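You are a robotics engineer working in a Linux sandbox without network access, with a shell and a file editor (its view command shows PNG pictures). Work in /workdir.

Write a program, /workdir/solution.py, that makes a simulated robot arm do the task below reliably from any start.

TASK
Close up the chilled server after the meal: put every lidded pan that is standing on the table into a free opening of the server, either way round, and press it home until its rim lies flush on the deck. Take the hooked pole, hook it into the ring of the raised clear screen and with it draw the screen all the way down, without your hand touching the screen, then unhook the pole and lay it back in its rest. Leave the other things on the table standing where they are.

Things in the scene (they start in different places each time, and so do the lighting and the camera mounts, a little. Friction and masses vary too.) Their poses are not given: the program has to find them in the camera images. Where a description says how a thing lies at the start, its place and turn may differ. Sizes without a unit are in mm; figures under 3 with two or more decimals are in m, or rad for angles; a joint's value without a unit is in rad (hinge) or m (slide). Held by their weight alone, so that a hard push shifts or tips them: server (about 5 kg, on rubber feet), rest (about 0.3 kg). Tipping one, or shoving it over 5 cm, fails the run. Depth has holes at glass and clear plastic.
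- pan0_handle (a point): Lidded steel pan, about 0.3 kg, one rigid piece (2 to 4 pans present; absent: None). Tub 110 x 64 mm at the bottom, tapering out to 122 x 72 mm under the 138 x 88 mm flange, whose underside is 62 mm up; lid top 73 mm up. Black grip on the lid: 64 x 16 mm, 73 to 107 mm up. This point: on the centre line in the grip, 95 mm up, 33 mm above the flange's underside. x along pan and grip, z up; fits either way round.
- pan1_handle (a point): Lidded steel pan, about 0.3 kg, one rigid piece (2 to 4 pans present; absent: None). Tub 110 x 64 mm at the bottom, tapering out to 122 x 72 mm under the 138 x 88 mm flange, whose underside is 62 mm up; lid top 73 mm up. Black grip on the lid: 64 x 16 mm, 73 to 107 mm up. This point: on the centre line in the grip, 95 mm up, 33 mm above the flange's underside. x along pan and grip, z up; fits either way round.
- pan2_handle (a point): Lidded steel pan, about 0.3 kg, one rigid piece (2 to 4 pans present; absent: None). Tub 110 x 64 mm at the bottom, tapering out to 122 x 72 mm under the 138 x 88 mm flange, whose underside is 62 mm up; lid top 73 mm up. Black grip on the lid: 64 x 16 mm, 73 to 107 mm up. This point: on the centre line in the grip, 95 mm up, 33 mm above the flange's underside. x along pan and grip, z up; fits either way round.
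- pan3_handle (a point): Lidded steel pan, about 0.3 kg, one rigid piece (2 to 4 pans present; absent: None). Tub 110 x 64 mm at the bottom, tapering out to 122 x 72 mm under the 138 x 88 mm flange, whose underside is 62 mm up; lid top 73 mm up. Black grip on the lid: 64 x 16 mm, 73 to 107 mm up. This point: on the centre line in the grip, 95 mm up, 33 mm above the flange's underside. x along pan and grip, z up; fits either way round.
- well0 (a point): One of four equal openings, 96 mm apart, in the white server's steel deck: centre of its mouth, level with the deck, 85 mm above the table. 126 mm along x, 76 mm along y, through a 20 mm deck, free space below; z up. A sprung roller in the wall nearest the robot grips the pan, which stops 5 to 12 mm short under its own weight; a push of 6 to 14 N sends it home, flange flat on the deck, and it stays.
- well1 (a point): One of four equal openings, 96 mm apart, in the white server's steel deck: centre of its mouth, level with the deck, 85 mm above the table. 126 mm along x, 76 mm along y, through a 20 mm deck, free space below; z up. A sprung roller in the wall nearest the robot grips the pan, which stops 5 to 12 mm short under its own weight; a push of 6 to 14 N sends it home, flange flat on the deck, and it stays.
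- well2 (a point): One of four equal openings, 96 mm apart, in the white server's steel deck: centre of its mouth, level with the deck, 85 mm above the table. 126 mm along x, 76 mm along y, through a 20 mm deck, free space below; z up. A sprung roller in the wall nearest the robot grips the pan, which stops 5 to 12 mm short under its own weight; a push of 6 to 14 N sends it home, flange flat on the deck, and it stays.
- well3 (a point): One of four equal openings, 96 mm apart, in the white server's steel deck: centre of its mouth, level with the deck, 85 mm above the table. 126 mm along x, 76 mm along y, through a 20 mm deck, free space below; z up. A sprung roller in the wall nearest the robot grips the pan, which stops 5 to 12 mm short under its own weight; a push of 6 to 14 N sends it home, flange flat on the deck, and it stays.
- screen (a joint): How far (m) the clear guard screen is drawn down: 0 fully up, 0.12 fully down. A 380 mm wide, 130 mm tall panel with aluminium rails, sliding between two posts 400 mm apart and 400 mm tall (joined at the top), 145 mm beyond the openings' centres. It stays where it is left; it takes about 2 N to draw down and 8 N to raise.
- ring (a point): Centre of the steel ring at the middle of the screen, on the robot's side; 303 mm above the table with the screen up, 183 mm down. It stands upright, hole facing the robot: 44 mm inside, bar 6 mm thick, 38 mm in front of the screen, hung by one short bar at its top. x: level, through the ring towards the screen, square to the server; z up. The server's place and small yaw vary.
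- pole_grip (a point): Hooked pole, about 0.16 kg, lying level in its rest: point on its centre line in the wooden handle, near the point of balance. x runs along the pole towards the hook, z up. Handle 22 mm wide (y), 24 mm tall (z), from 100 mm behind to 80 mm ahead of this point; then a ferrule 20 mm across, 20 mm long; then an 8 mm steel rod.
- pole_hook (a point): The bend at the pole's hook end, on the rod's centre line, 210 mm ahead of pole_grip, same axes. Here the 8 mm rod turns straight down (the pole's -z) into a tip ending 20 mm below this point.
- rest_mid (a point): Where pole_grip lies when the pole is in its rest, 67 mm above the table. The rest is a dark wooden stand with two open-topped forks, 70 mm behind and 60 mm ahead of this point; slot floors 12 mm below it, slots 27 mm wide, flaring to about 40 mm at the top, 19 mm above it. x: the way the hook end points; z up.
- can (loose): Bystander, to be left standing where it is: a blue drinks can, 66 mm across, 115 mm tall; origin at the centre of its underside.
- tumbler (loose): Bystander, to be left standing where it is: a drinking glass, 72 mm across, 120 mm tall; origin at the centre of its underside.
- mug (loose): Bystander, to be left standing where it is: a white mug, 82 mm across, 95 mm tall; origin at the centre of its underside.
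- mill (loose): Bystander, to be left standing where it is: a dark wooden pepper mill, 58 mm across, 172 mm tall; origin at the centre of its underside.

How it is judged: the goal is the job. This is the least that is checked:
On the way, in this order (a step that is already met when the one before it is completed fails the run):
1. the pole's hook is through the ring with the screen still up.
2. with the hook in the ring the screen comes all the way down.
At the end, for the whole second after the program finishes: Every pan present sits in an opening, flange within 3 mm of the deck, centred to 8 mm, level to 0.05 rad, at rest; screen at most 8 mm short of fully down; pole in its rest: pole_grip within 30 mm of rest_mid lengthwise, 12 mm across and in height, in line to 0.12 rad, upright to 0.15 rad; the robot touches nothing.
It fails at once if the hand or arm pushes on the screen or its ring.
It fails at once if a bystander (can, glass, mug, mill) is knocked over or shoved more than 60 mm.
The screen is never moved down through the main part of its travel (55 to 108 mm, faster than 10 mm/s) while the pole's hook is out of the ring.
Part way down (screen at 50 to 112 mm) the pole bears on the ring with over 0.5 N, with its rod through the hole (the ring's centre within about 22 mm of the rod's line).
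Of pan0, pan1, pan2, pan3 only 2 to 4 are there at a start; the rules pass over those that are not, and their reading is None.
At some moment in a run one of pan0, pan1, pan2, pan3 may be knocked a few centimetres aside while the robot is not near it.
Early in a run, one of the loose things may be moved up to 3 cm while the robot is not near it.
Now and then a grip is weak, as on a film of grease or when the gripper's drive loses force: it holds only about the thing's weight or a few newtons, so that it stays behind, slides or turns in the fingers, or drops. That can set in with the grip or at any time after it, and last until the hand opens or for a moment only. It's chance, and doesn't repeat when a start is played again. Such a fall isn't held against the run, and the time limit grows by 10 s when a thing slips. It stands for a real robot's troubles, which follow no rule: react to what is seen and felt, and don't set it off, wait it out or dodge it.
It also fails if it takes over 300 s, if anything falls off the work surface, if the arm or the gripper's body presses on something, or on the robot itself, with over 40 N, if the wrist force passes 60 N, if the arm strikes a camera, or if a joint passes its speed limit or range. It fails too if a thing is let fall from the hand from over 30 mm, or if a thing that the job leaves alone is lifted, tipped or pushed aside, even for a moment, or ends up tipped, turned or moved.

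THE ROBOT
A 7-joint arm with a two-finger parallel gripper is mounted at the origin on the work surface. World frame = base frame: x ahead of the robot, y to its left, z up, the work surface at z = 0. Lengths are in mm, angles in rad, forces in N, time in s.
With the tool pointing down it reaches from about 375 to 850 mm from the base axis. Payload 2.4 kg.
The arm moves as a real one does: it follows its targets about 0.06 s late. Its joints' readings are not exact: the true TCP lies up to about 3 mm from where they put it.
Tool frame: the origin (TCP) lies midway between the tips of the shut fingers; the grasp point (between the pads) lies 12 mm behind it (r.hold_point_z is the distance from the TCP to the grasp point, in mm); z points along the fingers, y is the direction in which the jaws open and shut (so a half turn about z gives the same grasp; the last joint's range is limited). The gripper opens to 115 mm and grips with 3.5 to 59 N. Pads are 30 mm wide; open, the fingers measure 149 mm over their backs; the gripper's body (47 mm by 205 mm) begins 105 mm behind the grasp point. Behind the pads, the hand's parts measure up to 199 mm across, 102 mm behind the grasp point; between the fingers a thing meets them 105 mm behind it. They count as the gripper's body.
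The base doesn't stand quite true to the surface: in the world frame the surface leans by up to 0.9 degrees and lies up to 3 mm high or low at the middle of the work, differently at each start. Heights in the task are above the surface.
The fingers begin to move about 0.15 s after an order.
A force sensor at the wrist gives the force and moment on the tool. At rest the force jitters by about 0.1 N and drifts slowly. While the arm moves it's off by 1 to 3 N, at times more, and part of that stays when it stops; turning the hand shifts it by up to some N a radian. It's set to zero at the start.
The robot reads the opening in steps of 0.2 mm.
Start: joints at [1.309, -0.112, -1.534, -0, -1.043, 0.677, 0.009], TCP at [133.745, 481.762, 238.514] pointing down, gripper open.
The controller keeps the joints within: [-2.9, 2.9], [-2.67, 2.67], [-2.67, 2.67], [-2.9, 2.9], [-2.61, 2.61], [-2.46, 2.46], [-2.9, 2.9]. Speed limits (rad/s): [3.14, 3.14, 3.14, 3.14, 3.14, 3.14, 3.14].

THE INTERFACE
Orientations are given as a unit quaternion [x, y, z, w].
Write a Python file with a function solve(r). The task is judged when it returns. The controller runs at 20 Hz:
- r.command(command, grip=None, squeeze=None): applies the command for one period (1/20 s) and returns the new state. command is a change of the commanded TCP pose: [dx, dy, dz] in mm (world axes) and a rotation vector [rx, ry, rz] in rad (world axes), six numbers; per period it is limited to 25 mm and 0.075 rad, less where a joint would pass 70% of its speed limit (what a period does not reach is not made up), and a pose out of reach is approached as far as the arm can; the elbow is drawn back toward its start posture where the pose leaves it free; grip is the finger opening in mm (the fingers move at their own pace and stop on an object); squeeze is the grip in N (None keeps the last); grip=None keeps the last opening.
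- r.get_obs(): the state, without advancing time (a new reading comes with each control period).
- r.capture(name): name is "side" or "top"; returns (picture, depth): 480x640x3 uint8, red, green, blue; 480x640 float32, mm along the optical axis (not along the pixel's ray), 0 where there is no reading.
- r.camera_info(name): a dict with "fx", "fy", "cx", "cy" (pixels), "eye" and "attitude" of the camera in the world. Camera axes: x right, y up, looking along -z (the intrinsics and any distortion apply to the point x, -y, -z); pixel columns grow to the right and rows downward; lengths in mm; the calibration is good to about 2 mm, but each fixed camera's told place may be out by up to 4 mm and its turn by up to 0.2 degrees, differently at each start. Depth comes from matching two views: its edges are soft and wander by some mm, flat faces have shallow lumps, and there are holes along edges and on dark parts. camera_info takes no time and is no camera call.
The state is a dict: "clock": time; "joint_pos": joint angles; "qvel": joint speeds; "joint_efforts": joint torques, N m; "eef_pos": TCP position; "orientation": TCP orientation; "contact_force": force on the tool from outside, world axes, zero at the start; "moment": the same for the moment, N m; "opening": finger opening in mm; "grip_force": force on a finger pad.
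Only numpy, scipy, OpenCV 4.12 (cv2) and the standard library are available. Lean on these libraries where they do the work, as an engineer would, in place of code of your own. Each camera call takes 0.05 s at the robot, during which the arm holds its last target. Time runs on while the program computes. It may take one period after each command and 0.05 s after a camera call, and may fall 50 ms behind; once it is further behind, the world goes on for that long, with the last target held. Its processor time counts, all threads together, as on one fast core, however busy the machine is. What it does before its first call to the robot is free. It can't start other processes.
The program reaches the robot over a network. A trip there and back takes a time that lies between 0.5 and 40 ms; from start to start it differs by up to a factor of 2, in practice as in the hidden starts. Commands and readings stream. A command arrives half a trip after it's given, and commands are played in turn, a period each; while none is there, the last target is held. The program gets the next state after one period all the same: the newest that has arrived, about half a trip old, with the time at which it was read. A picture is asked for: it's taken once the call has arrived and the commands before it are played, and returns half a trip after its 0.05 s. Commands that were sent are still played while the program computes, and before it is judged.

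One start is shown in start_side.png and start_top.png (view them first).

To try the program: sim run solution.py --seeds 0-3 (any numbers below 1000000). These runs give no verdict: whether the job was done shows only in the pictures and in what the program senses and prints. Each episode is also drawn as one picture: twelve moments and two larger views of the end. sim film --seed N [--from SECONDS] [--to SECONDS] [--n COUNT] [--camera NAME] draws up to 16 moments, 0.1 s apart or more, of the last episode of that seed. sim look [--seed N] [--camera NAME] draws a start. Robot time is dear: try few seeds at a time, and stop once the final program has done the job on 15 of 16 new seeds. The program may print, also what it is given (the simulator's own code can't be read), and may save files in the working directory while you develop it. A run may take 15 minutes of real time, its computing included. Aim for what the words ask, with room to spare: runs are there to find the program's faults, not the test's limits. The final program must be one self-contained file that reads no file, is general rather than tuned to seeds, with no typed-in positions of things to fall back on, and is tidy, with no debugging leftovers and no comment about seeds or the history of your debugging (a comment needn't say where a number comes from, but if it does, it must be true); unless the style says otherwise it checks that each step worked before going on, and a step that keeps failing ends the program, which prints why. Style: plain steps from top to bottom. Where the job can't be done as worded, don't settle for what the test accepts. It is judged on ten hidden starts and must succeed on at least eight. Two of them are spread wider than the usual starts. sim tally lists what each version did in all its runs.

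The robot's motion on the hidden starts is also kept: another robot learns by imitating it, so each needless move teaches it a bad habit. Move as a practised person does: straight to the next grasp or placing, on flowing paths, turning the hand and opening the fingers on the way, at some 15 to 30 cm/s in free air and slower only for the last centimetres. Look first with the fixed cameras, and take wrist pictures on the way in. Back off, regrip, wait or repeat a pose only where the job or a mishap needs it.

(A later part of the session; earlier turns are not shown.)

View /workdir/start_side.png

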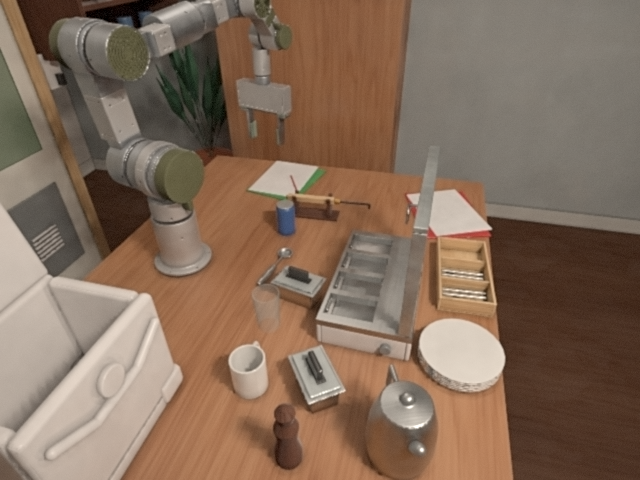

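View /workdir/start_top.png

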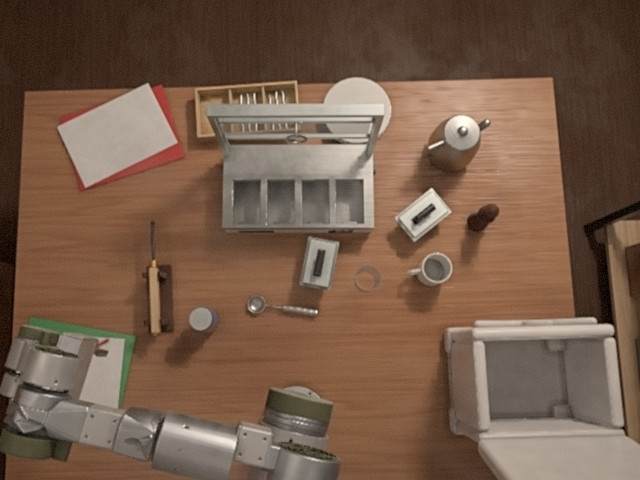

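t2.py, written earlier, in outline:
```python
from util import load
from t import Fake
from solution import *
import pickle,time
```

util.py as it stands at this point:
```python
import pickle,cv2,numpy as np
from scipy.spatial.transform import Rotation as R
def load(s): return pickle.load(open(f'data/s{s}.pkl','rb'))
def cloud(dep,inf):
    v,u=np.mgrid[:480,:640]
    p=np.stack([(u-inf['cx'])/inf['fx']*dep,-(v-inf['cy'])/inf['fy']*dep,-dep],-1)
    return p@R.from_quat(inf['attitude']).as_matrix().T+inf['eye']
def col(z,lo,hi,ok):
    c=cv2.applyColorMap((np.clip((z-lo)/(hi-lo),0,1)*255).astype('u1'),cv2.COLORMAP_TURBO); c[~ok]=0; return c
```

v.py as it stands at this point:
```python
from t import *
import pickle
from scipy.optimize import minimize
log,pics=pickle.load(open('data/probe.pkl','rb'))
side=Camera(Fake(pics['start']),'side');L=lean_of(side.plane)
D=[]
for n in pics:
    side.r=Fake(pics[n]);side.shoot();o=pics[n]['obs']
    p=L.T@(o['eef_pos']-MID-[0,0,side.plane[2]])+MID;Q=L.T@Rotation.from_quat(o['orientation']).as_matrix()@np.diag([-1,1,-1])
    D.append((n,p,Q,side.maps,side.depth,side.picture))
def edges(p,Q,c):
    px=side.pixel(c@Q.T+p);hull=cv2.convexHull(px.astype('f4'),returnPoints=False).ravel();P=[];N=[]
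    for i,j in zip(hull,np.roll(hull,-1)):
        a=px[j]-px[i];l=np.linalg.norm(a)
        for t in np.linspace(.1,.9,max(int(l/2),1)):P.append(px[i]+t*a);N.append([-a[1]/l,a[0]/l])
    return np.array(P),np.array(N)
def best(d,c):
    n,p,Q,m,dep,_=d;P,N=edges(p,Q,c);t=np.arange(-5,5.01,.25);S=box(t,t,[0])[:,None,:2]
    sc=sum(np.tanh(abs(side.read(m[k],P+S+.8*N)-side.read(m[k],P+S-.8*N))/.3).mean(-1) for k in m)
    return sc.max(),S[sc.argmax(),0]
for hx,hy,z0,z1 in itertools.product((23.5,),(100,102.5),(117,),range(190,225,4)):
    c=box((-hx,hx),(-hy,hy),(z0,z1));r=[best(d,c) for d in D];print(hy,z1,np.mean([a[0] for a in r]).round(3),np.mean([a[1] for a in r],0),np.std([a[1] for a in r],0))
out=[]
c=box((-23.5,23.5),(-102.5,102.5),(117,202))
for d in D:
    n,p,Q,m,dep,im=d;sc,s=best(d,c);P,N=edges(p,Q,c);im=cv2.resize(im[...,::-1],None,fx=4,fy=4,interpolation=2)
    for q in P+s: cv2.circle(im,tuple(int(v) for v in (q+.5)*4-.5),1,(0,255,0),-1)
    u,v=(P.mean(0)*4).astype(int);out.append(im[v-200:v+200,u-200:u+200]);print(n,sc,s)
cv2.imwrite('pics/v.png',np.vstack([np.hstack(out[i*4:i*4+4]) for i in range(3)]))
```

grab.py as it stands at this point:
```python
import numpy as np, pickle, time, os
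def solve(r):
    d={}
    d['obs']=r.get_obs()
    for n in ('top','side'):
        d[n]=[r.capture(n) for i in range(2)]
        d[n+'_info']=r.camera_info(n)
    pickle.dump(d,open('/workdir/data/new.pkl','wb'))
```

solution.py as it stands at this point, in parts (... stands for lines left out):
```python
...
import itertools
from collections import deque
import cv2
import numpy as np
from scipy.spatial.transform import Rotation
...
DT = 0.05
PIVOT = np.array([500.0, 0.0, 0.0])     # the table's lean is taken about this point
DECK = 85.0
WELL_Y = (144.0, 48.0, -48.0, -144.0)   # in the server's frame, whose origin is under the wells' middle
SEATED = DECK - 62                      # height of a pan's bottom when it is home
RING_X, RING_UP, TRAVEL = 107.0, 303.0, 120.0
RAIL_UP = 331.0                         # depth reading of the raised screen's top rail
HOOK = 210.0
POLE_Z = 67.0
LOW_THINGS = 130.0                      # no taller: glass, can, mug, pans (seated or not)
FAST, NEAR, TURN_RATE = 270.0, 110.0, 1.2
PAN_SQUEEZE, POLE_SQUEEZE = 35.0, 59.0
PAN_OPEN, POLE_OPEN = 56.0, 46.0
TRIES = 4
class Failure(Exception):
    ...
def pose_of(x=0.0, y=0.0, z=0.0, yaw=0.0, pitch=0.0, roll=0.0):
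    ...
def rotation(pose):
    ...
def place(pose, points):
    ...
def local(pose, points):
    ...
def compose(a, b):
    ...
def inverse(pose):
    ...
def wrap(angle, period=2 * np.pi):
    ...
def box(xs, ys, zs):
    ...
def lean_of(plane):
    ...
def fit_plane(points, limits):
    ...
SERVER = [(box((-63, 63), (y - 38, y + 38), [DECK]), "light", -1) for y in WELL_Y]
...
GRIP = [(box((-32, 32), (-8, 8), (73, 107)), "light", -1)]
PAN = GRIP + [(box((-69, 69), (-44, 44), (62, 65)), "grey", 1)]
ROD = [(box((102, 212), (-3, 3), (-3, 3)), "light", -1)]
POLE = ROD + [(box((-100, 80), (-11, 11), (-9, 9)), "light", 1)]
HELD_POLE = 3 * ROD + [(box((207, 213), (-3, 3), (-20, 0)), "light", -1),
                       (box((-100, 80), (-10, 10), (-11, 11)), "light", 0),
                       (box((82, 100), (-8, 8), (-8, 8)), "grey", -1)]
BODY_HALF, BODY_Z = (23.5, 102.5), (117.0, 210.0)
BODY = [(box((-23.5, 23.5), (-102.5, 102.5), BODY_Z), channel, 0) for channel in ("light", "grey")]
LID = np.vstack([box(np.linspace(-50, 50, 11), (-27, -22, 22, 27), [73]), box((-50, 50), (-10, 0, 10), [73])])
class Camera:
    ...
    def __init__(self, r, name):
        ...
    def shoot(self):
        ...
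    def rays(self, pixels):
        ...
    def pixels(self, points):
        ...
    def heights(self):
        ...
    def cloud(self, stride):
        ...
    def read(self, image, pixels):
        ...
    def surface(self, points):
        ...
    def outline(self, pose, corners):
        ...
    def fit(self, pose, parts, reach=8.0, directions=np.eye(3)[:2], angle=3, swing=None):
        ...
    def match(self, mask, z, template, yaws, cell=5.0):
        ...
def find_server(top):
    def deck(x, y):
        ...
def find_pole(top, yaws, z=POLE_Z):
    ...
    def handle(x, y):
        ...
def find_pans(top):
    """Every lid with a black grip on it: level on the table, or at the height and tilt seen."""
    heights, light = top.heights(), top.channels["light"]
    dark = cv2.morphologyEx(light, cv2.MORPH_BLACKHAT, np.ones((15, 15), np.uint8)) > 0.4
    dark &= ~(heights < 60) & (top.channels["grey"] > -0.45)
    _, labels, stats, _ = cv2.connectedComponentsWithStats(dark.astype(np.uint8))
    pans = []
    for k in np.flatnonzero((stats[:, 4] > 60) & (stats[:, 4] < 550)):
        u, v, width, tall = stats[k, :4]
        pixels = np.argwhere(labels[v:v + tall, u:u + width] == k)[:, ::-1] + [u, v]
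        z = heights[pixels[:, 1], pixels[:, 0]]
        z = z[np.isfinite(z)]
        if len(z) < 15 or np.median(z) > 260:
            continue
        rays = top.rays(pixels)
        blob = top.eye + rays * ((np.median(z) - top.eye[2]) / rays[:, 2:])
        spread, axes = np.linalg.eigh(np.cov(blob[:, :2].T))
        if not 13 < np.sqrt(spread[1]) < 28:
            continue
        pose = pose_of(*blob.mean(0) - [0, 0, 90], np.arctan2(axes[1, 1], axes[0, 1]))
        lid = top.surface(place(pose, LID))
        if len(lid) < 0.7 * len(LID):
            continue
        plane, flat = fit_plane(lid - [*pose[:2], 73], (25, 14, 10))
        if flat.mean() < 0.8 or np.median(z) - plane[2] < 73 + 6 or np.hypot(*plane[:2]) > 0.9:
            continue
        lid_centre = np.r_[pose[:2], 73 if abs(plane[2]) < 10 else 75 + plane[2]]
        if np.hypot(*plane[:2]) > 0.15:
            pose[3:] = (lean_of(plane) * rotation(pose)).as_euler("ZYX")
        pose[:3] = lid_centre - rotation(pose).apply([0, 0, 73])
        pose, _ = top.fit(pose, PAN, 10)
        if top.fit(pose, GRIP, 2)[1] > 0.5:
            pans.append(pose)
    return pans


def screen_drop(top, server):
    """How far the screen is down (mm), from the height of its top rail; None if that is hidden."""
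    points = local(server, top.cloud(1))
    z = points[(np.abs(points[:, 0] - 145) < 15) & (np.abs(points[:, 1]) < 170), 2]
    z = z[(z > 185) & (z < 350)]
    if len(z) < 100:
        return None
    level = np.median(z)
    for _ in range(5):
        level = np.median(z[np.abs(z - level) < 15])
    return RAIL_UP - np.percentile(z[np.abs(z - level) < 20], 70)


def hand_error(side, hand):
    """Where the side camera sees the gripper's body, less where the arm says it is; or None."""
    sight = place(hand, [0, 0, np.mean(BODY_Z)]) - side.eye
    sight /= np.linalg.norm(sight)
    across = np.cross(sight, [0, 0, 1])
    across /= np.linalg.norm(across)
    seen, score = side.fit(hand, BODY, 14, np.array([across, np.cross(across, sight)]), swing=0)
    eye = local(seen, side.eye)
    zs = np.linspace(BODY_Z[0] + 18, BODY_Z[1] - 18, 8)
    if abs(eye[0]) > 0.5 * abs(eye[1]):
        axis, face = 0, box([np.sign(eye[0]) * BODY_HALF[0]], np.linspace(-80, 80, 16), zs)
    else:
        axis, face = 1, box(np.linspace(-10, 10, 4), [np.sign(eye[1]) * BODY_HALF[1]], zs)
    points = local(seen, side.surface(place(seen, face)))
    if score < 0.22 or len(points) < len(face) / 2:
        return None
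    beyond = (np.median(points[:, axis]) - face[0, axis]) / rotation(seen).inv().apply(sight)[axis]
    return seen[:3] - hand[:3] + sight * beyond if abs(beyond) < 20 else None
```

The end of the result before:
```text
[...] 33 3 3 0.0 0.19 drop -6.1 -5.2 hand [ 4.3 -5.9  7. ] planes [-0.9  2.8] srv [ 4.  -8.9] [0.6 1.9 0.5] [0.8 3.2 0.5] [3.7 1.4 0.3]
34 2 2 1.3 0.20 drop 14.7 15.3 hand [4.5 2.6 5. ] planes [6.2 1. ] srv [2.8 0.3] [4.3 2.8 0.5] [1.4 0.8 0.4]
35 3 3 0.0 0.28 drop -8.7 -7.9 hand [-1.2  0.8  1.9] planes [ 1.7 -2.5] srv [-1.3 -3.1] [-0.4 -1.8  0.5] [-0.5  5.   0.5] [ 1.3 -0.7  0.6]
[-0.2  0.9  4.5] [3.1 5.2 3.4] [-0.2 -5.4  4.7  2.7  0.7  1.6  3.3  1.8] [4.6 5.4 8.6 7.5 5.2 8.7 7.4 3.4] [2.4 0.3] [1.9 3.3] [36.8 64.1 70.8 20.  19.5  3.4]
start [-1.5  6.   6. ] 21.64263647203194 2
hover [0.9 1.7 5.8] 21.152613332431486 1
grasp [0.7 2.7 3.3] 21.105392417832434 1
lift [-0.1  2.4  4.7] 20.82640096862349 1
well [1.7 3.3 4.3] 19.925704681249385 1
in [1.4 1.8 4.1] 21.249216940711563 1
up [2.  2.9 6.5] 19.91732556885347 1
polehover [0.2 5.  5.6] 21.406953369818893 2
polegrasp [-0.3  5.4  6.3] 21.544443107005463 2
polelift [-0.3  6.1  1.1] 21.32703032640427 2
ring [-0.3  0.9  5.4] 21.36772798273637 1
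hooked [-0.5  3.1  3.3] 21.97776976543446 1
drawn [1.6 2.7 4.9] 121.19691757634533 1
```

```bash
cd /workdir; cat > v.py <<'E'
from t2 import *
import solution,inspect
src=inspect.getsource(find_pans).replace("        if flat.mean() < 0.8","        LOG.append([*pose[:2],stats[k,4],np.sqrt(spread[1]),np.sqrt(spread[0]),100*len(lid)/len(LID),100*flat.mean(),np.median(z)-plane[2]-73,plane[2],100*np.hypot(*plane[:2]),100*top.fit(top.fit(pose_of(*pose[:2],0,pose[3]),PAN,10)[0],GRIP,2)[1]])\n        if flat.mean() < 0.8")
LOG=[];exec(src);out=[]
A=[]
for s in range(36):
  d=load(s);top=Camera(Fake(d),'top');srv=find_server(top)
  for k in (0,1):
    top.r=Fake(d,k);top.shoot();LOG.clear();n=len(find_pans(top));A+=[[s,k]+l for l in LOG]
    if s in(12,25):print(s,k,n,'\n',np.array(LOG))
  ys=np.r_[np.arange(-165,-40,3.),np.arange(40,165,3.)];zs=np.arange(460,60,-1.)
  px=top.pixels(place(srv,box([145],ys,zs)).reshape(len(ys),len(zs),3))
  pic=cv2.remap(d['top'][1][0],px.astype('f4'),None,cv2.INTER_CUBIC).mean(0)[:,None,::-1].repeat(26,1)
  h=top.read(top.heights(),px);hh=np.nan_to_num(np.nanmedian(h,0))*(np.isfinite(h).mean(0)>.4)
  from util import col
  dr=screen_drop(top,srv)
  im=np.hstack([pic.astype('u1'),col(hh[:,None].repeat(26,1),260,400,hh[:,None].repeat(26,1)>0)]);im=cv2.resize(im,None,fx=1,fy=3)
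  cv2.putText(im,'%d'%s,(0,15),0,.5,(0,0,255),1);cv2.putText(im,'%d'%dr,(0,35),0,.5,(0,0,255),1);out.append((dr,im))
cv2.imwrite('pics/v.png',np.hstack([i for _,i in sorted(out,key=lambda a:a[0])]))
A=np.array(A);g=A[:,-1]>50
print(g.sum(),np.percentile(A[g],[0,2,50,98,100],axis=0));print(A[~g])
E
python3 v.py 2>/dev/null
```

View /workdir/pics/v.png

```text
12 0 3 
 [[ 607.7 -267.3  242.    20.6    7.9  100.    88.    18.2   -0.9    5.7   89.7]
 [ 426.7   33.8  133.    23.     4.9   98.    98.    17.2    0.6    2.2   73. ]
 [ 436.2 -118.8  219.    21.8    6.5  100.    98.    20.4   -0.4    5.4   87.6]
 [ 412.4 -467.   258.    20.     8.5   92.    84.8    2.8   -0.1   30.    90.3]]
12 1 4 
 [[ 608.6 -267.9  243.    20.6    8.   100.    94.    14.    -0.5   13.9   89.8]
 [ 426.8   33.8  133.    23.     4.9   98.   100.    17.2   -0.4    6.5   72.7]
 [ 436.3 -118.9  218.    21.9    6.5  100.   100.    19.9   -1.1    1.2   87.9]
 [ 411.6 -465.5  263.    19.9    8.6  100.    82.     7.9    0.4   17.9   90.4]]
25 0 2 
 [[ 747.5 -417.8   85.    19.4    8.4   76.    47.4   27.3   54.1  185.2   30.2]
 [ 514.9 -303.8  205.    21.     6.5  100.    98.    14.2   -1.3   10.5   89.5]
 [ 403.7   95.6  208.    20.7    6.5  100.    94.    13.8    0.4   10.2   85.1]]
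25 1 1 
 [[ 747.8 -418.    86.    20.4    8.6   88.    36.4   27.3   56.6  166.7   29.7]
 [ 514.7 -303.6  205.    21.     6.5  100.    96.    17.1   -2.9   13.3   89.8]
 [ 404.2   96.1  209.    20.9    6.5   96.    79.2   10.8   -0.4   13.7   83.9]]
216 [[   0.     0.   303.  -467.   116.    19.6    4.9   92.    79.2    2.8   -7.9    1.    63.8]
 [   1.     0.   315.2 -404.8  126.6   20.     5.2   94.    86.5    8.4   -4.5    1.4   68.5]
 [  17.     0.5  426.7 -199.7  213.    21.3    6.5   98.    98.    18.4   -0.9    7.3   86. ]
 [  35.     1.   619.5  258.9  259.    23.9    8.3  100.   100.    23.6    2.7   20.3   96.8]
 [  35.     1.   647.5  264.8  263.    24.6    8.6  100.   100.    25.7    3.9   30.    98.1]]
[[   2.     1.   660.   132.1   66.    23.4    3.3   86.    44.2   15.3  -16.7  208.3   49.8]
 [   3.     1.   718.6  181.1  149.    16.5    6.7   82.    82.9    4.6    4.7   11.2   42.6]
 [  14.     0.   764.9 -417.9  175.    22.3    9.5   84.    26.2   48.3   22.6  238.9   37.1]
 [  14.     1.   762.8 -416.8  175.    22.5    9.7   88.    31.8   56.3   19.2  238.5   37.1]
 [  23.     0.   759.3 -422.2  116.    21.3    6.7   86.    27.9   26.    45.2  178.4   43.1]
 [  23.     1.   757.9 -421.7  113.    21.4    6.6   86.    32.6   38.1   36.8  134.1   42.2]
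 [  25.     0.   747.5 -417.8   85.    19.4    8.4   76.    47.4   27.3   54.1  185.2   30.2]
 [  25.     1.   747.8 -418.    86.    20.4    8.6   88.    36.4   27.3   56.6  166.7   29.7]
 [  28.     0.   693.7 -235.4  120.    14.6    6.    82.    78.     7.4    1.4   20.1   43.8]
 [  28.     1.   692.6 -235.   120.    14.4    6.    82.    73.2    4.6   10.     7.6   43.8]]
```

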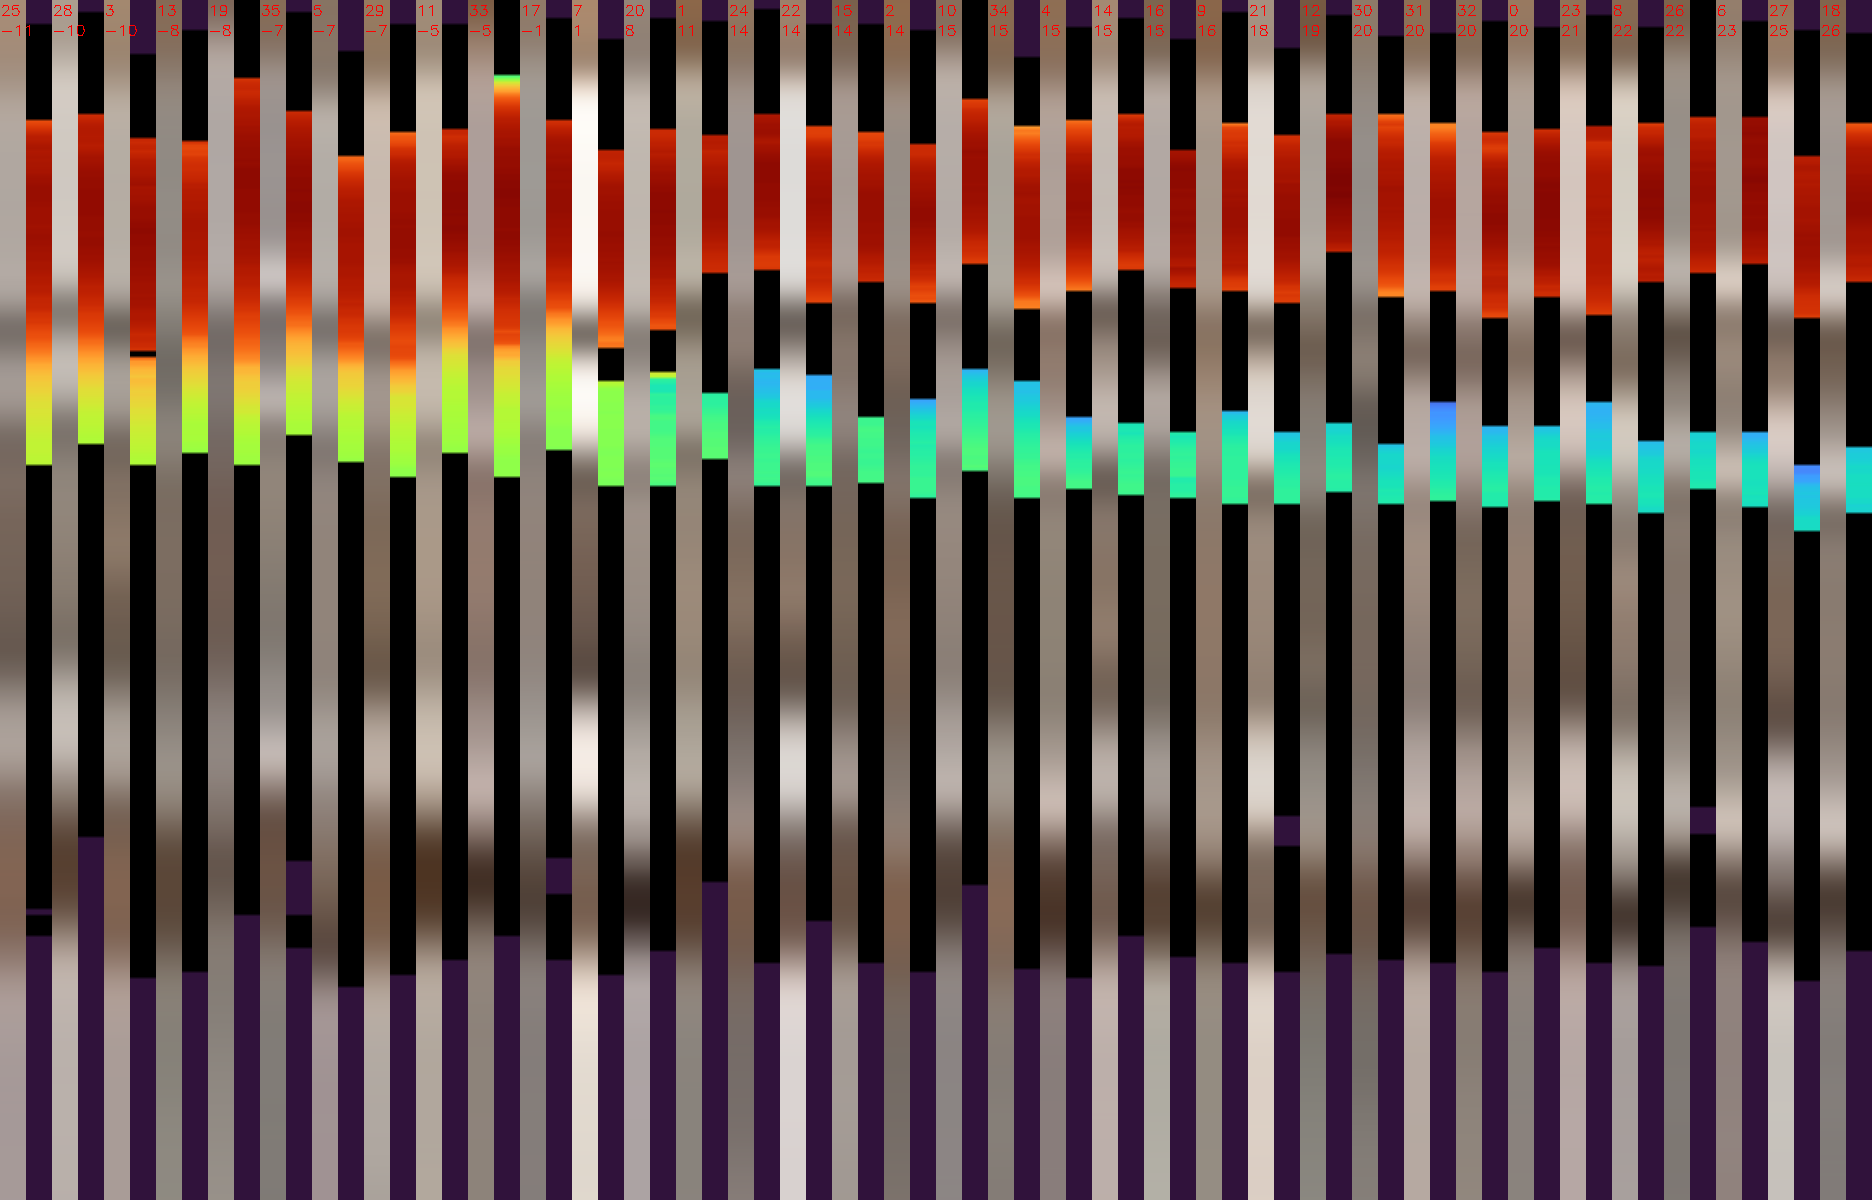

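```bash
cd /workdir; python3 - <<'E'
s=open('solution.py').read()
a=s.index('def screen_drop');b=s.index('def hand_error')
s=s[:a]+'''def screen_drop(top, server):
    """How far the screen is down (mm), or None if it is hidden. The top rail's height is read
    along its near edge, next to the glass, where nothing else is blurred into it."""
    ys, zs = np.r_[-170:-20:3.0, 20:170:3.0], np.arange(150.0, 345.0, 3.0)
    pixels = top.pixels(place(server, box([145], ys, zs))).reshape(len(ys), len(zs), 2)
    columns = top.read(top.heights(), pixels.round())
    on_rail = (columns > 190) & (columns < 350) & (columns - zs < 45) & (columns - zs > -15)
    edge = [column[on][:4].mean() for column, on in zip(columns, on_rail) if on.sum() >= 4]
    return RAIL_UP - np.median(edge) if len(edge) > 20 else None


'''+s[b:]
s=s.replace("if not 13 < np.sqrt(spread[1]) < 28","if not 16 < np.sqrt(spread[1]) < 29")
s=s.replace('''        if flat.mean() < 0.8 or np.median(z) - plane[2] < 73 + 6 or np.hypot(*plane[:2]) > 0.9:
            continue
        lid_centre = np.r_[pose[:2], 73 if abs(plane[2]) < 10 else 75 + plane[2]]
        if np.hypot(*plane[:2]) > 0.15:
''','''        tilt, on_table = np.hypot(*plane[:2]), abs(plane[2]) < 11
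        if flat.mean() < 0.65 or tilt > 0.9:
            continue
        lid_centre = np.r_[pose[:2], 73 if on_table else 74 + plane[2]]
        if tilt > (0.4 if on_table else 0.2):
''').replace("[1] > 0.5:\n            pans","[1] > 0.55:\n            pans")
open('solution.py','w').write(s)
E
OMP_NUM_THREADS=1 python3 t2.py | cut -c1-45 | sort -k7 -n | awk '{printf "%s | ",$0} NR%3==0{print ""}'; OMP_NUM_THREADS=1 python3 t2.py | tail -3
cat > probe_body.py <<'E'

import pickle
def solve(r):
    log=[];pics={}
    top=Camera(r,'top');side=Camera(r,'side')
    def snap(n): pics[n]=dict(top=[r.capture('top')],side=[r.capture('side')],obs=r.get_obs(),top_info=r.camera_info('top'),side_info=r.camera_info('side'))
    snap('start')
    srv=find_server(top)
    off=(side.fit(srv,SERVER,15)[0]-srv)[:3]/2
    plane=(top.plane+side.plane)/2*[1,1,.4];L=lean_of(plane)
    W=lambda p:L.apply(place(srv,p)+off-PIVOT)+PIVOT+[0,0,plane[2]]
    q0=L*rotation(srv)*Rotation.from_rotvec([0,np.pi,0])
    o=r.get_obs();st=dict(p=o['eef_pos'].copy(),q=Rotation.from_quat(o['orientation']),o=o)
    def step(p,q,tag,**k):
        o=r.command(np.r_[p-st['p'],(q*st['q'].inv()).as_rotvec()],**k);st.update(p=p,q=q,o=o);log.append(dict(o,cp=p,cq=q.as_quat(),tag=tag));return o
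    def go(p,T,tag,stop=None,**k):
        p0,qq=st['p'],st['q'];rv=(q0*qq.inv()).as_rotvec();n=int(T*20)
        for i in range(1,n+1):
            t=i/n;s=t if stop else t*t*(3-2*t)
            o=step(p0+(p-p0)*s,Rotation.from_rotvec(rv*s)*qq,tag,**k)
            if stop and stop(o):break
    def hold(n,tag,**k):
        for i in range(n):step(st['p'],st['q'],tag,**k)
    def touch(a,b,tag):
        go(W(a),.4,'go');hold(3,tag+'0');f=st['o']['contact_force']
        go(W(b),np.linalg.norm(np.subtract(a,b))/16,tag,stop=lambda o:np.linalg.norm(o['contact_force']-f)>4);hold(2,tag);go(W(a),.3,'go')
    go(W([-170,100,165]),2,'go',grip=56);hold(2,'h');snap('h1')
    go(W([0,48,120]),1,'go',grip=0);hold(2,'h');snap('h2')
    touch([0,48+15,75],[0,48+45,75],'y+');touch([0,48-15,75],[0,48-45,75],'y-');touch([35,48,75],[65,48,75],'x+')
    go(W([35,48,100]),.4,'go');go(W([35,96,97]),.5,'go');touch([35,96,95],[35,96,70],'z')
    pickle.dump((log,pics),open('/workdir/data/new.pkl','wb'))
E
cat solution.py probe_body.py > probe.py; for s in 1 3 4 9 12 20 24 27; do sim run probe.py --seeds $s | head -2; mv data/new.pkl data/c$s.pkl; done
```

```bash
cd /workdir; cat > v.py <<'E'
from t2 import *
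import glob
A=[]
for f in sorted(glob.glob('data/c*.pkl')):
    log,pics=pickle.load(open(f,'rb'))
    top=Camera(Fake(pics['start']),'top');side=Camera(Fake(pics['start']),'side');srv=find_server(top);ss=side.fit(srv,SERVER,18,swing=0)[0]
    W=lambda c,s:lean_of(c.plane).apply(place(s,[0,48,85])-PIVOT)+PIVOT+[0,0,c.plane[2]]
    Rm=lean_of((top.plane+side.plane)/2)*rotation(srv);wt,ws=W(top,srv),W(side,ss);c={};K=[]
    for t,ax,sg in(('y+',1,1),('y-',1,-1),('x+',0,1),('z',2,-1)):
        f0=np.mean([l['contact_force'] for l in log if l['tag']==t+'0'],0);ls=[l for l in log if l['tag']==t]
        P=Rm.inv().apply([l['eef_pos']-wt for l in ls])[:,ax];F=-sg*Rm.inv().apply([l['contact_force']-f0 for l in ls])[:,ax];C=Rm.inv().apply([l['cp']-wt for l in ls])[:,ax]
        i=np.argmax(F>2.5);c[t]=P[i];K.append(F[-1]/abs(C[-1]-C[i-2]))
        if f.endswith('c1.pkl'):print(t,P[-7:],F[-7:],C[-7:],'M/F',np.round((ls[-1]['moment']-ls[0]['moment'])/F[-1]*1e3))
    true=wt+Rm.apply([c['x+']+15-63,(c['y+']+c['y-'])/2,c['z']])
    H=[]
    for n in('start','h1','h2'):
        side.r=Fake(pics[n]);side.shoot();H.append(hand_error(side,hand(side,pics[n]['obs'])))
    print(f,'top',wt-true,'side',ws-true,'side-hand',*[ws-h-true for h in H],'w %.1f'%(c['y+']-c['y-']),np.array(K))
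    A.append(np.r_[wt-true,ws-true,(wt+ws)/2-true,ws-H[0]-true,ws-H[1]-true,ws-H[2]-true])
print(np.mean(A,0).reshape(-1,3),np.std(A,0).reshape(-1,3))
E
python3 v.py
```

```text
25 2 2 0.0 0.04 drop -6.6 -5.4 hand [-1.6 14. | 28 4 4 0.0 0.20 drop -5.4 -6.0 hand [1.  3.6  | 35 3 3 0.0 0.28 drop -5.0 -4.0 hand [-1.2  0. | 
3 3 3 0.0 0.25 drop -4.3 -7.1 hand [ 0.9 10.1 | 13 4 4 0.0 0.30 drop -4.1 -1.8 hand [ 0.4 -1. | 11 2 2 0.0 0.34 drop -1.7 1.5 hand [-1.7 -0.8 | 
19 2 2 0.0 0.11 drop -0.1 -1.1 hand [1.9 0.8  | [-0.2  0.9  4.5] [3.1 5.2 3.4] [-0.2 -5.4  4. | drawn [1.6 2.7 4.9] 122.69495 1 | 
grasp [0.7 2.7 3.3] 22.387512 1 | hooked [-0.5  3.1  3.3] 24.659058 1 | hover [0.9 1.7 5.8] 24.463287 1 | 
in [1.4 1.8 4.1] 24.364258 1 | lift [-0.1  2.4  4.7] 22.44403 1 | polegrasp [-0.3  5.4  6.3] 25.04129 2 | 
polehover [0.2 5.  5.6] 24.655518 2 | polelift [-0.3  6.1  1.1] 22.006989 2 | ring [-0.3  0.9  5.4] 23.59851 1 | 
up [2.  2.9 6.5] 22.502014 1 | well [1.7 3.3 4.3] 21.983246 1 | 33 3 3 0.0 0.19 drop 1.5 2.8 hand [ 4.3 -5.9  | 
start [-1.5  6.   6. ] 22.59967 2 | 17 4 4 0.0 0.25 drop 3.1 3.6 hand [-4.4  5.2  | 29 4 4 0.0 -0.01 drop 3.9 0.8 hand [-0.1  6.8 | 
5 2 2 0.0 0.00 drop 4.2 1.1 hand [-0.9 -3.    | 7 4 4 0.0 0.28 drop 7.5 6.9 hand [-0.7  4.3   | 20 2 2 0.0 0.24 drop 13.1 12.2 hand [-4.6  6. | 
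22 3 3 0.0 0.01 drop 13.7 14.3 hand [ 2.9 -7. | 1 3 3 0.0 0.18 drop 13.9 14.8 hand [0.7 2.1 3 | 24 2 2 0.0 0.24 drop 15.2 16.2 hand [-0.9 -5. | 
34 2 2 0.0 0.20 drop 15.4 16.3 hand [4.5 2.6  | 10 3 3 0.0 0.14 drop 15.8 15.3 hand [-2.  -2. | 15 2 2 0.0 0.17 drop 16.0 16.1 hand [ 4.1 -6. | 
2 3 3 0.0 0.07 drop 16.5 17.6 hand [7.8 0.  4 | 14 4 4 0.0 0.17 drop 16.8 18.4 hand [-1.7  0. | 9 3 3 0.0 -0.00 drop 20.1 18.8 hand [-3.6 -1. | 
16 3 3 0.0 0.01 drop 20.5 18.6 hand [ 1.7 -4. | 12 4 4 0.0 0.24 drop 20.8 21.1 hand [-6.3  4. | 31 2 2 0.0 0.34 drop 21.8 24.2 hand [-6.1 -3. | 
0 2 2 0.0 0.18 drop 22.0 21.3 hand [-1.5  6.  | 21 4 4 0.0 0.33 drop 22.1 22.6 hand [0.5 1.3  | 6 3 3 0.0 0.23 drop 22.6 24.5 hand [3.5 5.  3 | 
4 4 4 0.0 0.30 drop 22.8 19.6 hand [-0.1 -7.2 | 23 2 2 0.0 0.26 drop 23.1 23.0 hand [-5.7 -1. | 26 4 4 0.0 0.19 drop 23.9 24.4 hand [-1.2 -2. | 
32 4 4 0.0 0.27 drop 24.8 23.9 hand [0.7 5.   | 8 2 2 0.0 0.04 drop 25.3 25.0 hand [-0.4 -2.3 | 30 3 3 0.0 0.14 drop 27.7 24.0 hand [ 5.  -3. | 
27 4 4 0.0 0.10 drop 28.6 29.2 hand [ 0.2  9. | 18 3 3 0.0 0.16 drop 31.6 26.6 hand [-1.6  3. | ring [-0.3  0.9  5.4] 23.59851 1
hooked [-0.5  3.1  3.3] 24.659058 1
drawn [1.6 2.7 4.9] 122.69495 1
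seed 1: ran (13.02 s, 0.07 s of it while the program computed)
  peaks (forces smoothed over 0.04 s; joint_speed as a share of its limit): {'wrist_N': 9.44, 'joint_speed': 0.26}
seed 3: ran (12.87 s, 0.07 s of it while the program computed)
  peaks (forces smoothed over 0.04 s; joint_speed as a share of its limit): {'wrist_N': 7.93, 'joint_speed': 0.28}
seed 4: ran (13.22 s, 0.07 s of it while the program computed)
  peaks (forces smoothed over 0.04 s; joint_speed as a share of its limit): {'wrist_N': 18.07, 'joint_speed': 0.25}
seed 9: ran (13.22 s, 0.07 s of it while the program computed)
  peaks (forces smoothed over 0.04 s; joint_speed as a share of its limit): {'wrist_N': 9.44, 'joint_speed': 0.24}
seed 12: ran (12.96 s, 0.07 s of it while the program computed)
  peaks (forces smoothed over 0.04 s; joint_speed as a share of its limit): {'wrist_N': 12.02, 'joint_speed': 0.25}
seed 20: ran (13.14 s, 0.07 s of it while the program computed)
  peaks (forces smoothed over 0.04 s; joint_speed as a share of its limit): {'wrist_N': 8.37, 'joint_speed': 0.32}
seed 24: ran (12.75 s, 0.08 s of it while the program computed)
  peaks (forces smoothed over 0.04 s; joint_speed as a share of its limit): {'wrist_N': 9.4, 'joint_speed': 0.27}
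seed 27: ran (12.87 s, 0.07 s of it while the program computed)
  peaks (forces smoothed over 0.04 s; joint_speed as a share of its limit): {'wrist_N': 12.39, 'joint_speed': 0.23}
```

```text
y+ [14.7 15.6 16.2 16.3 16.3 16.3 16.4] [0.5 0.4 2.3 4.  6.  8.9 9.5] [15.  15.8 16.6 17.4 18.2 18.2 18.2] M/F [-231.  -13.    9.]
y- [-27.  -27.8 -27.8 -27.9 -27.9 -27.9 -27.9] [0.8 0.4 2.9 4.4 6.4 8.1 8.7] [-29.6 -30.4 -31.3 -32.1 -32.9 -32.9 -32.9] M/F [211.  26.   6.]
x+ [52.  52.5 52.5 52.5 52.5 52.5 52.6] [0.2 1.3 2.1 3.5 4.8 6.3 7. ] [51.9 52.7 53.5 54.3 55.1 55.1 55.1] M/F [-24. 224.  10.]
z [8.8 7.9 7.  6.2 5.8 5.7 5.7] [ 0.1 -0.2  0.2 -0.   4.7  7.5  7.7] [4.3 3.5 2.7 1.9 1.1 1.1 1.1] M/F [-15.  58.  -1.]
data/c1.pkl top [-5.1  5.4 -5.7] side [ 0.5 -6.  -2.8] side-hand [-0.1 -8.3 -5.5] [-2.3 -6.  -7.2] [ -0.6  -4.8 -16.5] w 44.1 [3.9 2.7 2.9 4.8]
data/c12.pkl top [  2.4   1.2 -13. ] side [-3.5 -8.7 -0.1] side-hand [ 1.2 -9.6 -4.9] [-0.3 -9.4 -6.8] [ 0.7 -9.9 -6. ] w 44.1 [3.4 2.8 2.5 7.2]
data/c20.pkl top [-2.4 -4.8  5.8] side [ 0.4 -3.9 -7.2] side-hand [ 4.7 -9.5 -4.7] [ 1.6 -2.8 -6.9] [-0.7 -4.1 -7.1] w 44.4 [3.2 2.6 2.8 5.2]
data/c24.pkl top [-2.5  7.4 -8.4] side [-0.9 -9.5 -4.2] side-hand [-0.8 -2.2 -4. ] [-2.3 -2.4 -7.5] [-1.9 -5.8 -4.5] w 44.0 [4.1 2.8 2.8 4.6]
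data/c27.pkl top [-1.1 -6.1  5.6] side [-0.2  1.1 -7.5] side-hand [ 0.4 -9.5 -6.9] [-1.8 -2.9 -8.4] [-1.8 -7.8 -7.2] w 44.1 [2.7 2.7 3.9 5. ]
data/c3.pkl top [ 2.7 -3.7 -2.6] side [ 2.5  0.7 -9. ] side-hand [ 1.3 -9.5 -5.9] [-0.2 -6.5 -8.1] [-1.2 -5.  -4.6] w 44.3 [3.1 2.6 2.5 4.8]
data/c4.pkl top [  7.6 -14.1  -2.2] side [  7.4 -28.1   3.8] side-hand [  7.8 -21.1  -4.2] [  7.5 -19.   -5.7] [  9.5 -21.2  -3.6] w 44.6 [3.2 2.7 2.6 4.7]
data/c9.pkl top [ 6.3  0.7 -2.5] side [-2.8 -4.5  2.1] side-hand [ 1.2 -3.  -5.3] [-2.  -1.5 -6.1] [-0.4 -3.  -2.1] w 44.5 [3.3 2.8 2.3 4.3]
[[ 1.  -1.8 -2.9]
 [ 0.4 -7.4 -3.1]
 [ 0.7 -4.6 -3. ]
 [ 2.  -9.1 -5.2]
 [ 0.  -6.3 -7.1]
 [ 0.5 -7.7 -6.4]] [[4.2 6.5 6. ]
 [3.2 8.6 4.4]
 [3.  6.4 2.8]
 [2.7 5.4 0.9]
 [3.1 5.4 0.9]
 [3.5 5.5 4.1]]
```

```bash
cd /workdir; cat > v2.py <<'E'
from t2 import *
log,pics=pickle.load(open('data/c4.pkl','rb'))
for l in log[60:170:2]: print(l['tag'],l['eef_pos'],l['eef_pos']-l['cp'],l['contact_force'])
print(pics['start']['top_info'],pics['start']['side_info'],load(4)['side_info'])
top=Camera(Fake(pics['start']),'top');side=Camera(Fake(pics['start']),'side');srv=find_server(top);ss=side.fit(srv,SERVER,18,swing=0)[0];print(srv,ss,top.plane*1e3,side.plane*1e3)
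E
python3 v2.py | sed 's/  */ /g'
```

```text
go [611.7 85.4 127.1] [-4.4 6.3 5.6] [ 1.3 0.8 -0.2]
h [618. 82.4 124.9] [0.7 3.8 3.7] [ 1.2 0.2 -1.3]
go [618.5 83.8 127.3] [1.2 4.5 8.1] [ 0.5 0.7 -0.8]
go [619.9 84. 128. ] [ 2.3 0.6 21. ] [-0.7 -0.1 -0. ]
go [624.7 88.4 119.5] [ 6.8 -0.4 29.1] [1.1 0. 1.5]
go [620.5 94.9 97.7] [ 2.3 1.9 19.5] [-0.1 0.1 -2.3]
y+0 [616.1 98.6 82.2] [-2.1 5. 6. ] [-0.4 1.3 -3.3]
y+0 [618.3 99. 83. ] [0. 5.4 6.8] [ 0.1 0.1 -0.1]
y+ [618.9 99.4 82.6] [0.5 4.2 6.4] [ 0.3 0.8 -1.1]
y+ [618.7 101.1 82.7] [0.2 4.3 6.5] [ 0.7 0.5 -0.8]
y+ [620.1 103.2 84.3] [1.5 4.8 8.1] [ 0.7 0.8 -0.3]
y+ [620.5 105. 85. ] [1.7 4.9 8.8] [ 0.3 0.8 -0. ]
y+ [621.2 106.7 85.4] [2.2 5. 9.2] [-0. 0.7 -0.3]
y+ [621.2 108.3 84.9] [2.1 5. 8.7] [-0. 0.7 -0.7]
y+ [621.4 110. 84.7] [2.2 5. 8.6] [ 0. 0.9 -0.6]
y+ [621.5 111.6 84.7] [2.2 5. 8.5] [ 0.4 0.7 -0.7]
y+ [621.2 113.1 84.7] [1.8 5. 8.5] [-0.1 0.4 -0.4]
y+ [621.1 114.7 84.6] [1.5 4.9 8.4] [-0.2 0.7 -0.5]
y+ [621.1 116.3 84.6] [1.4 4.9 8.4] [ 0.1 0.5 -0.7]
y+ [621.1 117.9 84.6] [1.2 4.9 8.4] [ 0.2 0.9 -0.4]
y+ [621.1 119.5 84.6] [1. 4.9 8.4] [ 0.3 0.4 -0.2]
y+ [621.1 120.9 84.6] [0.9 4.7 8.4] [ 0.1 -0.4 -0.1]
y+ [621.1 121. 84.6] [0.8 3.1 8.4] [-0.3 -2.9 0.6]
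y+ [621.1 121.1 84.6] [0.7 2.4 8.4] [-0.4 -6.3 1. ]
go [621.1 121.1 84.6] [0.9 4.3 8.4] [-0.6 -6.5 0.9]
go [621.2 121. 84.6] [ 1.9 14.9 8.4] [-1.2 -2.9 0.4]
go [621.9 112.8 84.3] [ 3.5 17.3 8.1] [-1. 2.1 -0.9]
go [621.4 100.1 84.6] [3.3 7.8 8.4] [-0.2 -1.4 -0.8]
go [620.8 98.2 84.8] [ 3.3 14. 8.6] [ 0.6 2.6 -0.4]
go [619.3 88.6 84.6] [ 2.8 15.4 8.4] [ 0.1 0.8 -0.4]
go [618.1 76.6 84.8] [ 2.3 11.6 8.6] [-0.6 3.7 -1.9]
y-0 [618.1 76.5 84.9] [ 2.4 12.8 8.7] [ 0.3 15.4 -2.6]
y-0 [618.1 76.5 84.9] [ 2.4 12.8 8.7] [ 0.3 13.4 -1.8]
y- [618.1 76.5 84.9] [ 2.5 14.4 8.7] [ 0.3 14.2 -2. ]
y- [618.1 76.5 84.9] [ 2.6 16. 8.8] [ 0.2 17.5 -1.6]
y- [618.1 76.4 85. ] [ 2.6 15.9 8.8] [ 0.3 19.2 -1.8]
go [618.1 76.4 85. ] [ 2.6 15.1 8.8] [ 0.4 18.9 -1.7]
go [618.1 76.4 85. ] [ 2.4 13.6 8.8] [ 0.3 18.4 -2. ]
go [618.1 76.4 85. ] [ 2.4 12.7 8.8] [ 0.5 18.4 -2. ]
go [618.1 76.4 85. ] [-3.2 10.8 8.8] [ 0.3 18.6 -2.9]
go [618.2 76.5 84.9] [-15.5 6.8 8.9] [-7.9 13.2 2.5]
go [634.4 75.6 84.3] [-11.8 1.8 8.4] [ 1.7 0.4 -0.9]
go [649.4 77.1 84.6] [-2.5 1.4 8.7] [ 1.2 1.6 -0.1]
x+0 [651.8 79. 83. ] [0. 3.3 7. ] [ 0.7 1. -1. ]
x+ [651.7 79.3 83.9] [-1. 3.6 8. ] [ 0.1 0.3 -0.1]
x+ [653.6 80.4 85.1] [-0.6 4.9 9.2] [-0. 0.8 -0.2]
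x+ [656.3 80.7 85.4] [0.4 5.3 9.5] [-0.1 0.7 0.8]
x+ [656.3 80.8 84.5] [-1.1 5.6 8.7] [-2.1 0.9 1.4]
x+ [656.4 80.8 84.4] [-1.9 5.7 8.5] [-5. 0.6 4. ]
go [656.5 80.8 84.3] [-1.3 5.6 8.4] [-5.9 0.3 5.1]
go [656.5 80.8 84.3] [1.4 5.4 8.4] [-5.9 0.2 5.3]
go [656.4 81.1 83.9] [4.1 5.4 8. ] [-2.2 -0.1 1.5]
go [656.3 81.7 83.8] [4.5 6. 6.8] [-0. 0.8 -0.9]
go [655.5 81.8 85.5] [3.6 6.1 1.7] [-0. 0.7 -0.5]
go [652.2 81.3 90.4] [ 0.2 5.6 -2.6] [-0.2 0. -0.9]
{'fx': 622.132374174054, 'fy': 622.132374174054, 'cx': 306.409806022151, 'cy': 244.2362321908827, 'eye': array([ 194.3, -58.3, 1808.8]), 'attitude': array([ 0.1, -0.1, -0.7, 0.7])} {'fx': 423.2796369502499, 'fy': 423.2796369502499, 'cx': 314.4320029151666, 'cy': 242.54480790809004, 'eye': array([ 747.6, -971.3, 865.7]), 'attitude': array([0.5, 0.1, 0.1, 0.9])} {'fx': 423.2796369502499, 'fy': 423.2796369502499, 'cx': 314.4320029151666, 'cy': 242.54480790809004, 'eye': array([ 747.6, -971.3, 865.7]), 'attitude': array([0.5, 0.1, 0.1, 0.9])}
[612.9 37.7 0. -0.1 0. 0. ] [612.4 23.8 0. -0.1 0. 0. ] [ -4.6 0.6 1933.8] [ -8. 2. 8263.]
```

```bash
cd /workdir; cat > v2.py <<'E'
from t2 import *
for s in (1,3,4,9,12,20,24,27):
  log,pics=pickle.load(open(f'data/c{s}.pkl','rb'))
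  top=Camera(Fake(pics['start']),'top');side=Camera(Fake(pics['start']),'side');srv=find_server(top);ss=side.fit(srv,SERVER,18)[0];pole=find_pole(top,np.arange(-.8,.81,.07))
  for n in('h1','h2'):
    side.r=top.r=Fake(pics[n]);side.shoot();top.shoot();k=[1,1,1,1e3,0,0]
    a,b,c=top.fit(srv,SERVER,36,swing=.1),side.fit(ss,SERVER,36,swing=.1),top.fit(pole,POLE,36,swing=.1)
    print(s,n,pics[n]['obs']['clock'],((a[0]-srv)*k)[[0,1,3]],'%.2f'%a[1],((b[0]-ss)*k)[[0,1,3]],'%.2f'%b[1],((c[0]-pole)*k)[[0,1,3]],'%.2f'%c[1])
  if s==4: cv2.imwrite('pics/v.png',np.vstack([np.hstack([pics[n][c][0][0][...,::-1] for n in('start','h1','h2')]) for c in('top','side')]))
E
python3 v2.py | sed 's/  */ /g'
```

View /workdir/pics/v.png

```text
1 h1 2.5917 [ 0. -0.3 4.1] 0.39 [0. 0. 1.6] 0.37 [ 0. 0.6 -4.1] 0.86
1 h2 3.8417 [ 1.3 -0.3 -8.9] 0.29 [-0.2 0.8 0. ] 0.40 [ 0. 0.6 -4.1] 0.86
3 h1 2.575 [-0.3 -0.3 1.5] 0.45 [-0.3 0. 1.5] 0.39 [0. 0. 0.] 0.83
3 h2 3.8083 [ 1.1 -0.3 -4.5] 0.25 [-0.3 0. 1.5] 0.32 [-0.3 0. 0. ] 0.82
4 h1 2.6333 [ 0. 0. -1.5] 0.41 [ 0.5 0.2 -1. ] 0.26 [ 1.2 0.7 -3.1] 0.84
4 h2 3.8917 [ 0.5 0. -2.6] 0.31 [-9.1 16.3 0. ] 0.28 [0.3 0. 0. ] 0.86
9 h1 2.6417 [ 0.3 -0.3 1.5] 0.33 [-0.3 0. -3.1] 0.48 [0. 0. 1.5] 0.72
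9 h2 3.9 [ 1.1 -0.2 -7. ] 0.25 [0.7 0.2 0.2] 0.41 [0. 0. 0.] 0.73
12 h1 2.625 [ 0.2 0. -3.1] 0.40 [-0.3 0.3 -1. ] 0.23 [0.3 0. 0. ] 0.77
12 h2 3.8833 [ 0.6 0. -5.2] 0.30 [0. 1.1 0. ] 0.23 [0.5 0. 0. ] 0.76
20 h1 2.5917 [ 0. -0.3 -1.5] 0.34 [0. 0.2 1.5] 0.36 [ 0. 0.3 -1.5] 0.84
20 h2 3.825 [ 1.2 0. -8.3] 0.32 [-0.3 0.2 -1.5] 0.31 [-0.3 0. 0. ] 0.85
24 h1 2.5917 [ 0. 0. -1.5] 0.39 [0. 0. 1.5] 0.52 [0. 0. 0.] 0.67
24 h2 3.8333 [ 0.3 -0.6 0. ] 0.27 [0.3 0. 0. ] 0.45 [ 0.3 0.3 -1.5] 0.67
27 h1 2.6 [ 0.3 0. -1.5] 0.43 [0. 0. 1.5] 0.33 [-0.3 -0.9 2.9] 0.47
27 h2 3.8417 [ 0.7 0.2 -3.1] 0.31 [0. 0. 1.5] 0.30 [ 0. 0. -1.] 0.86
```

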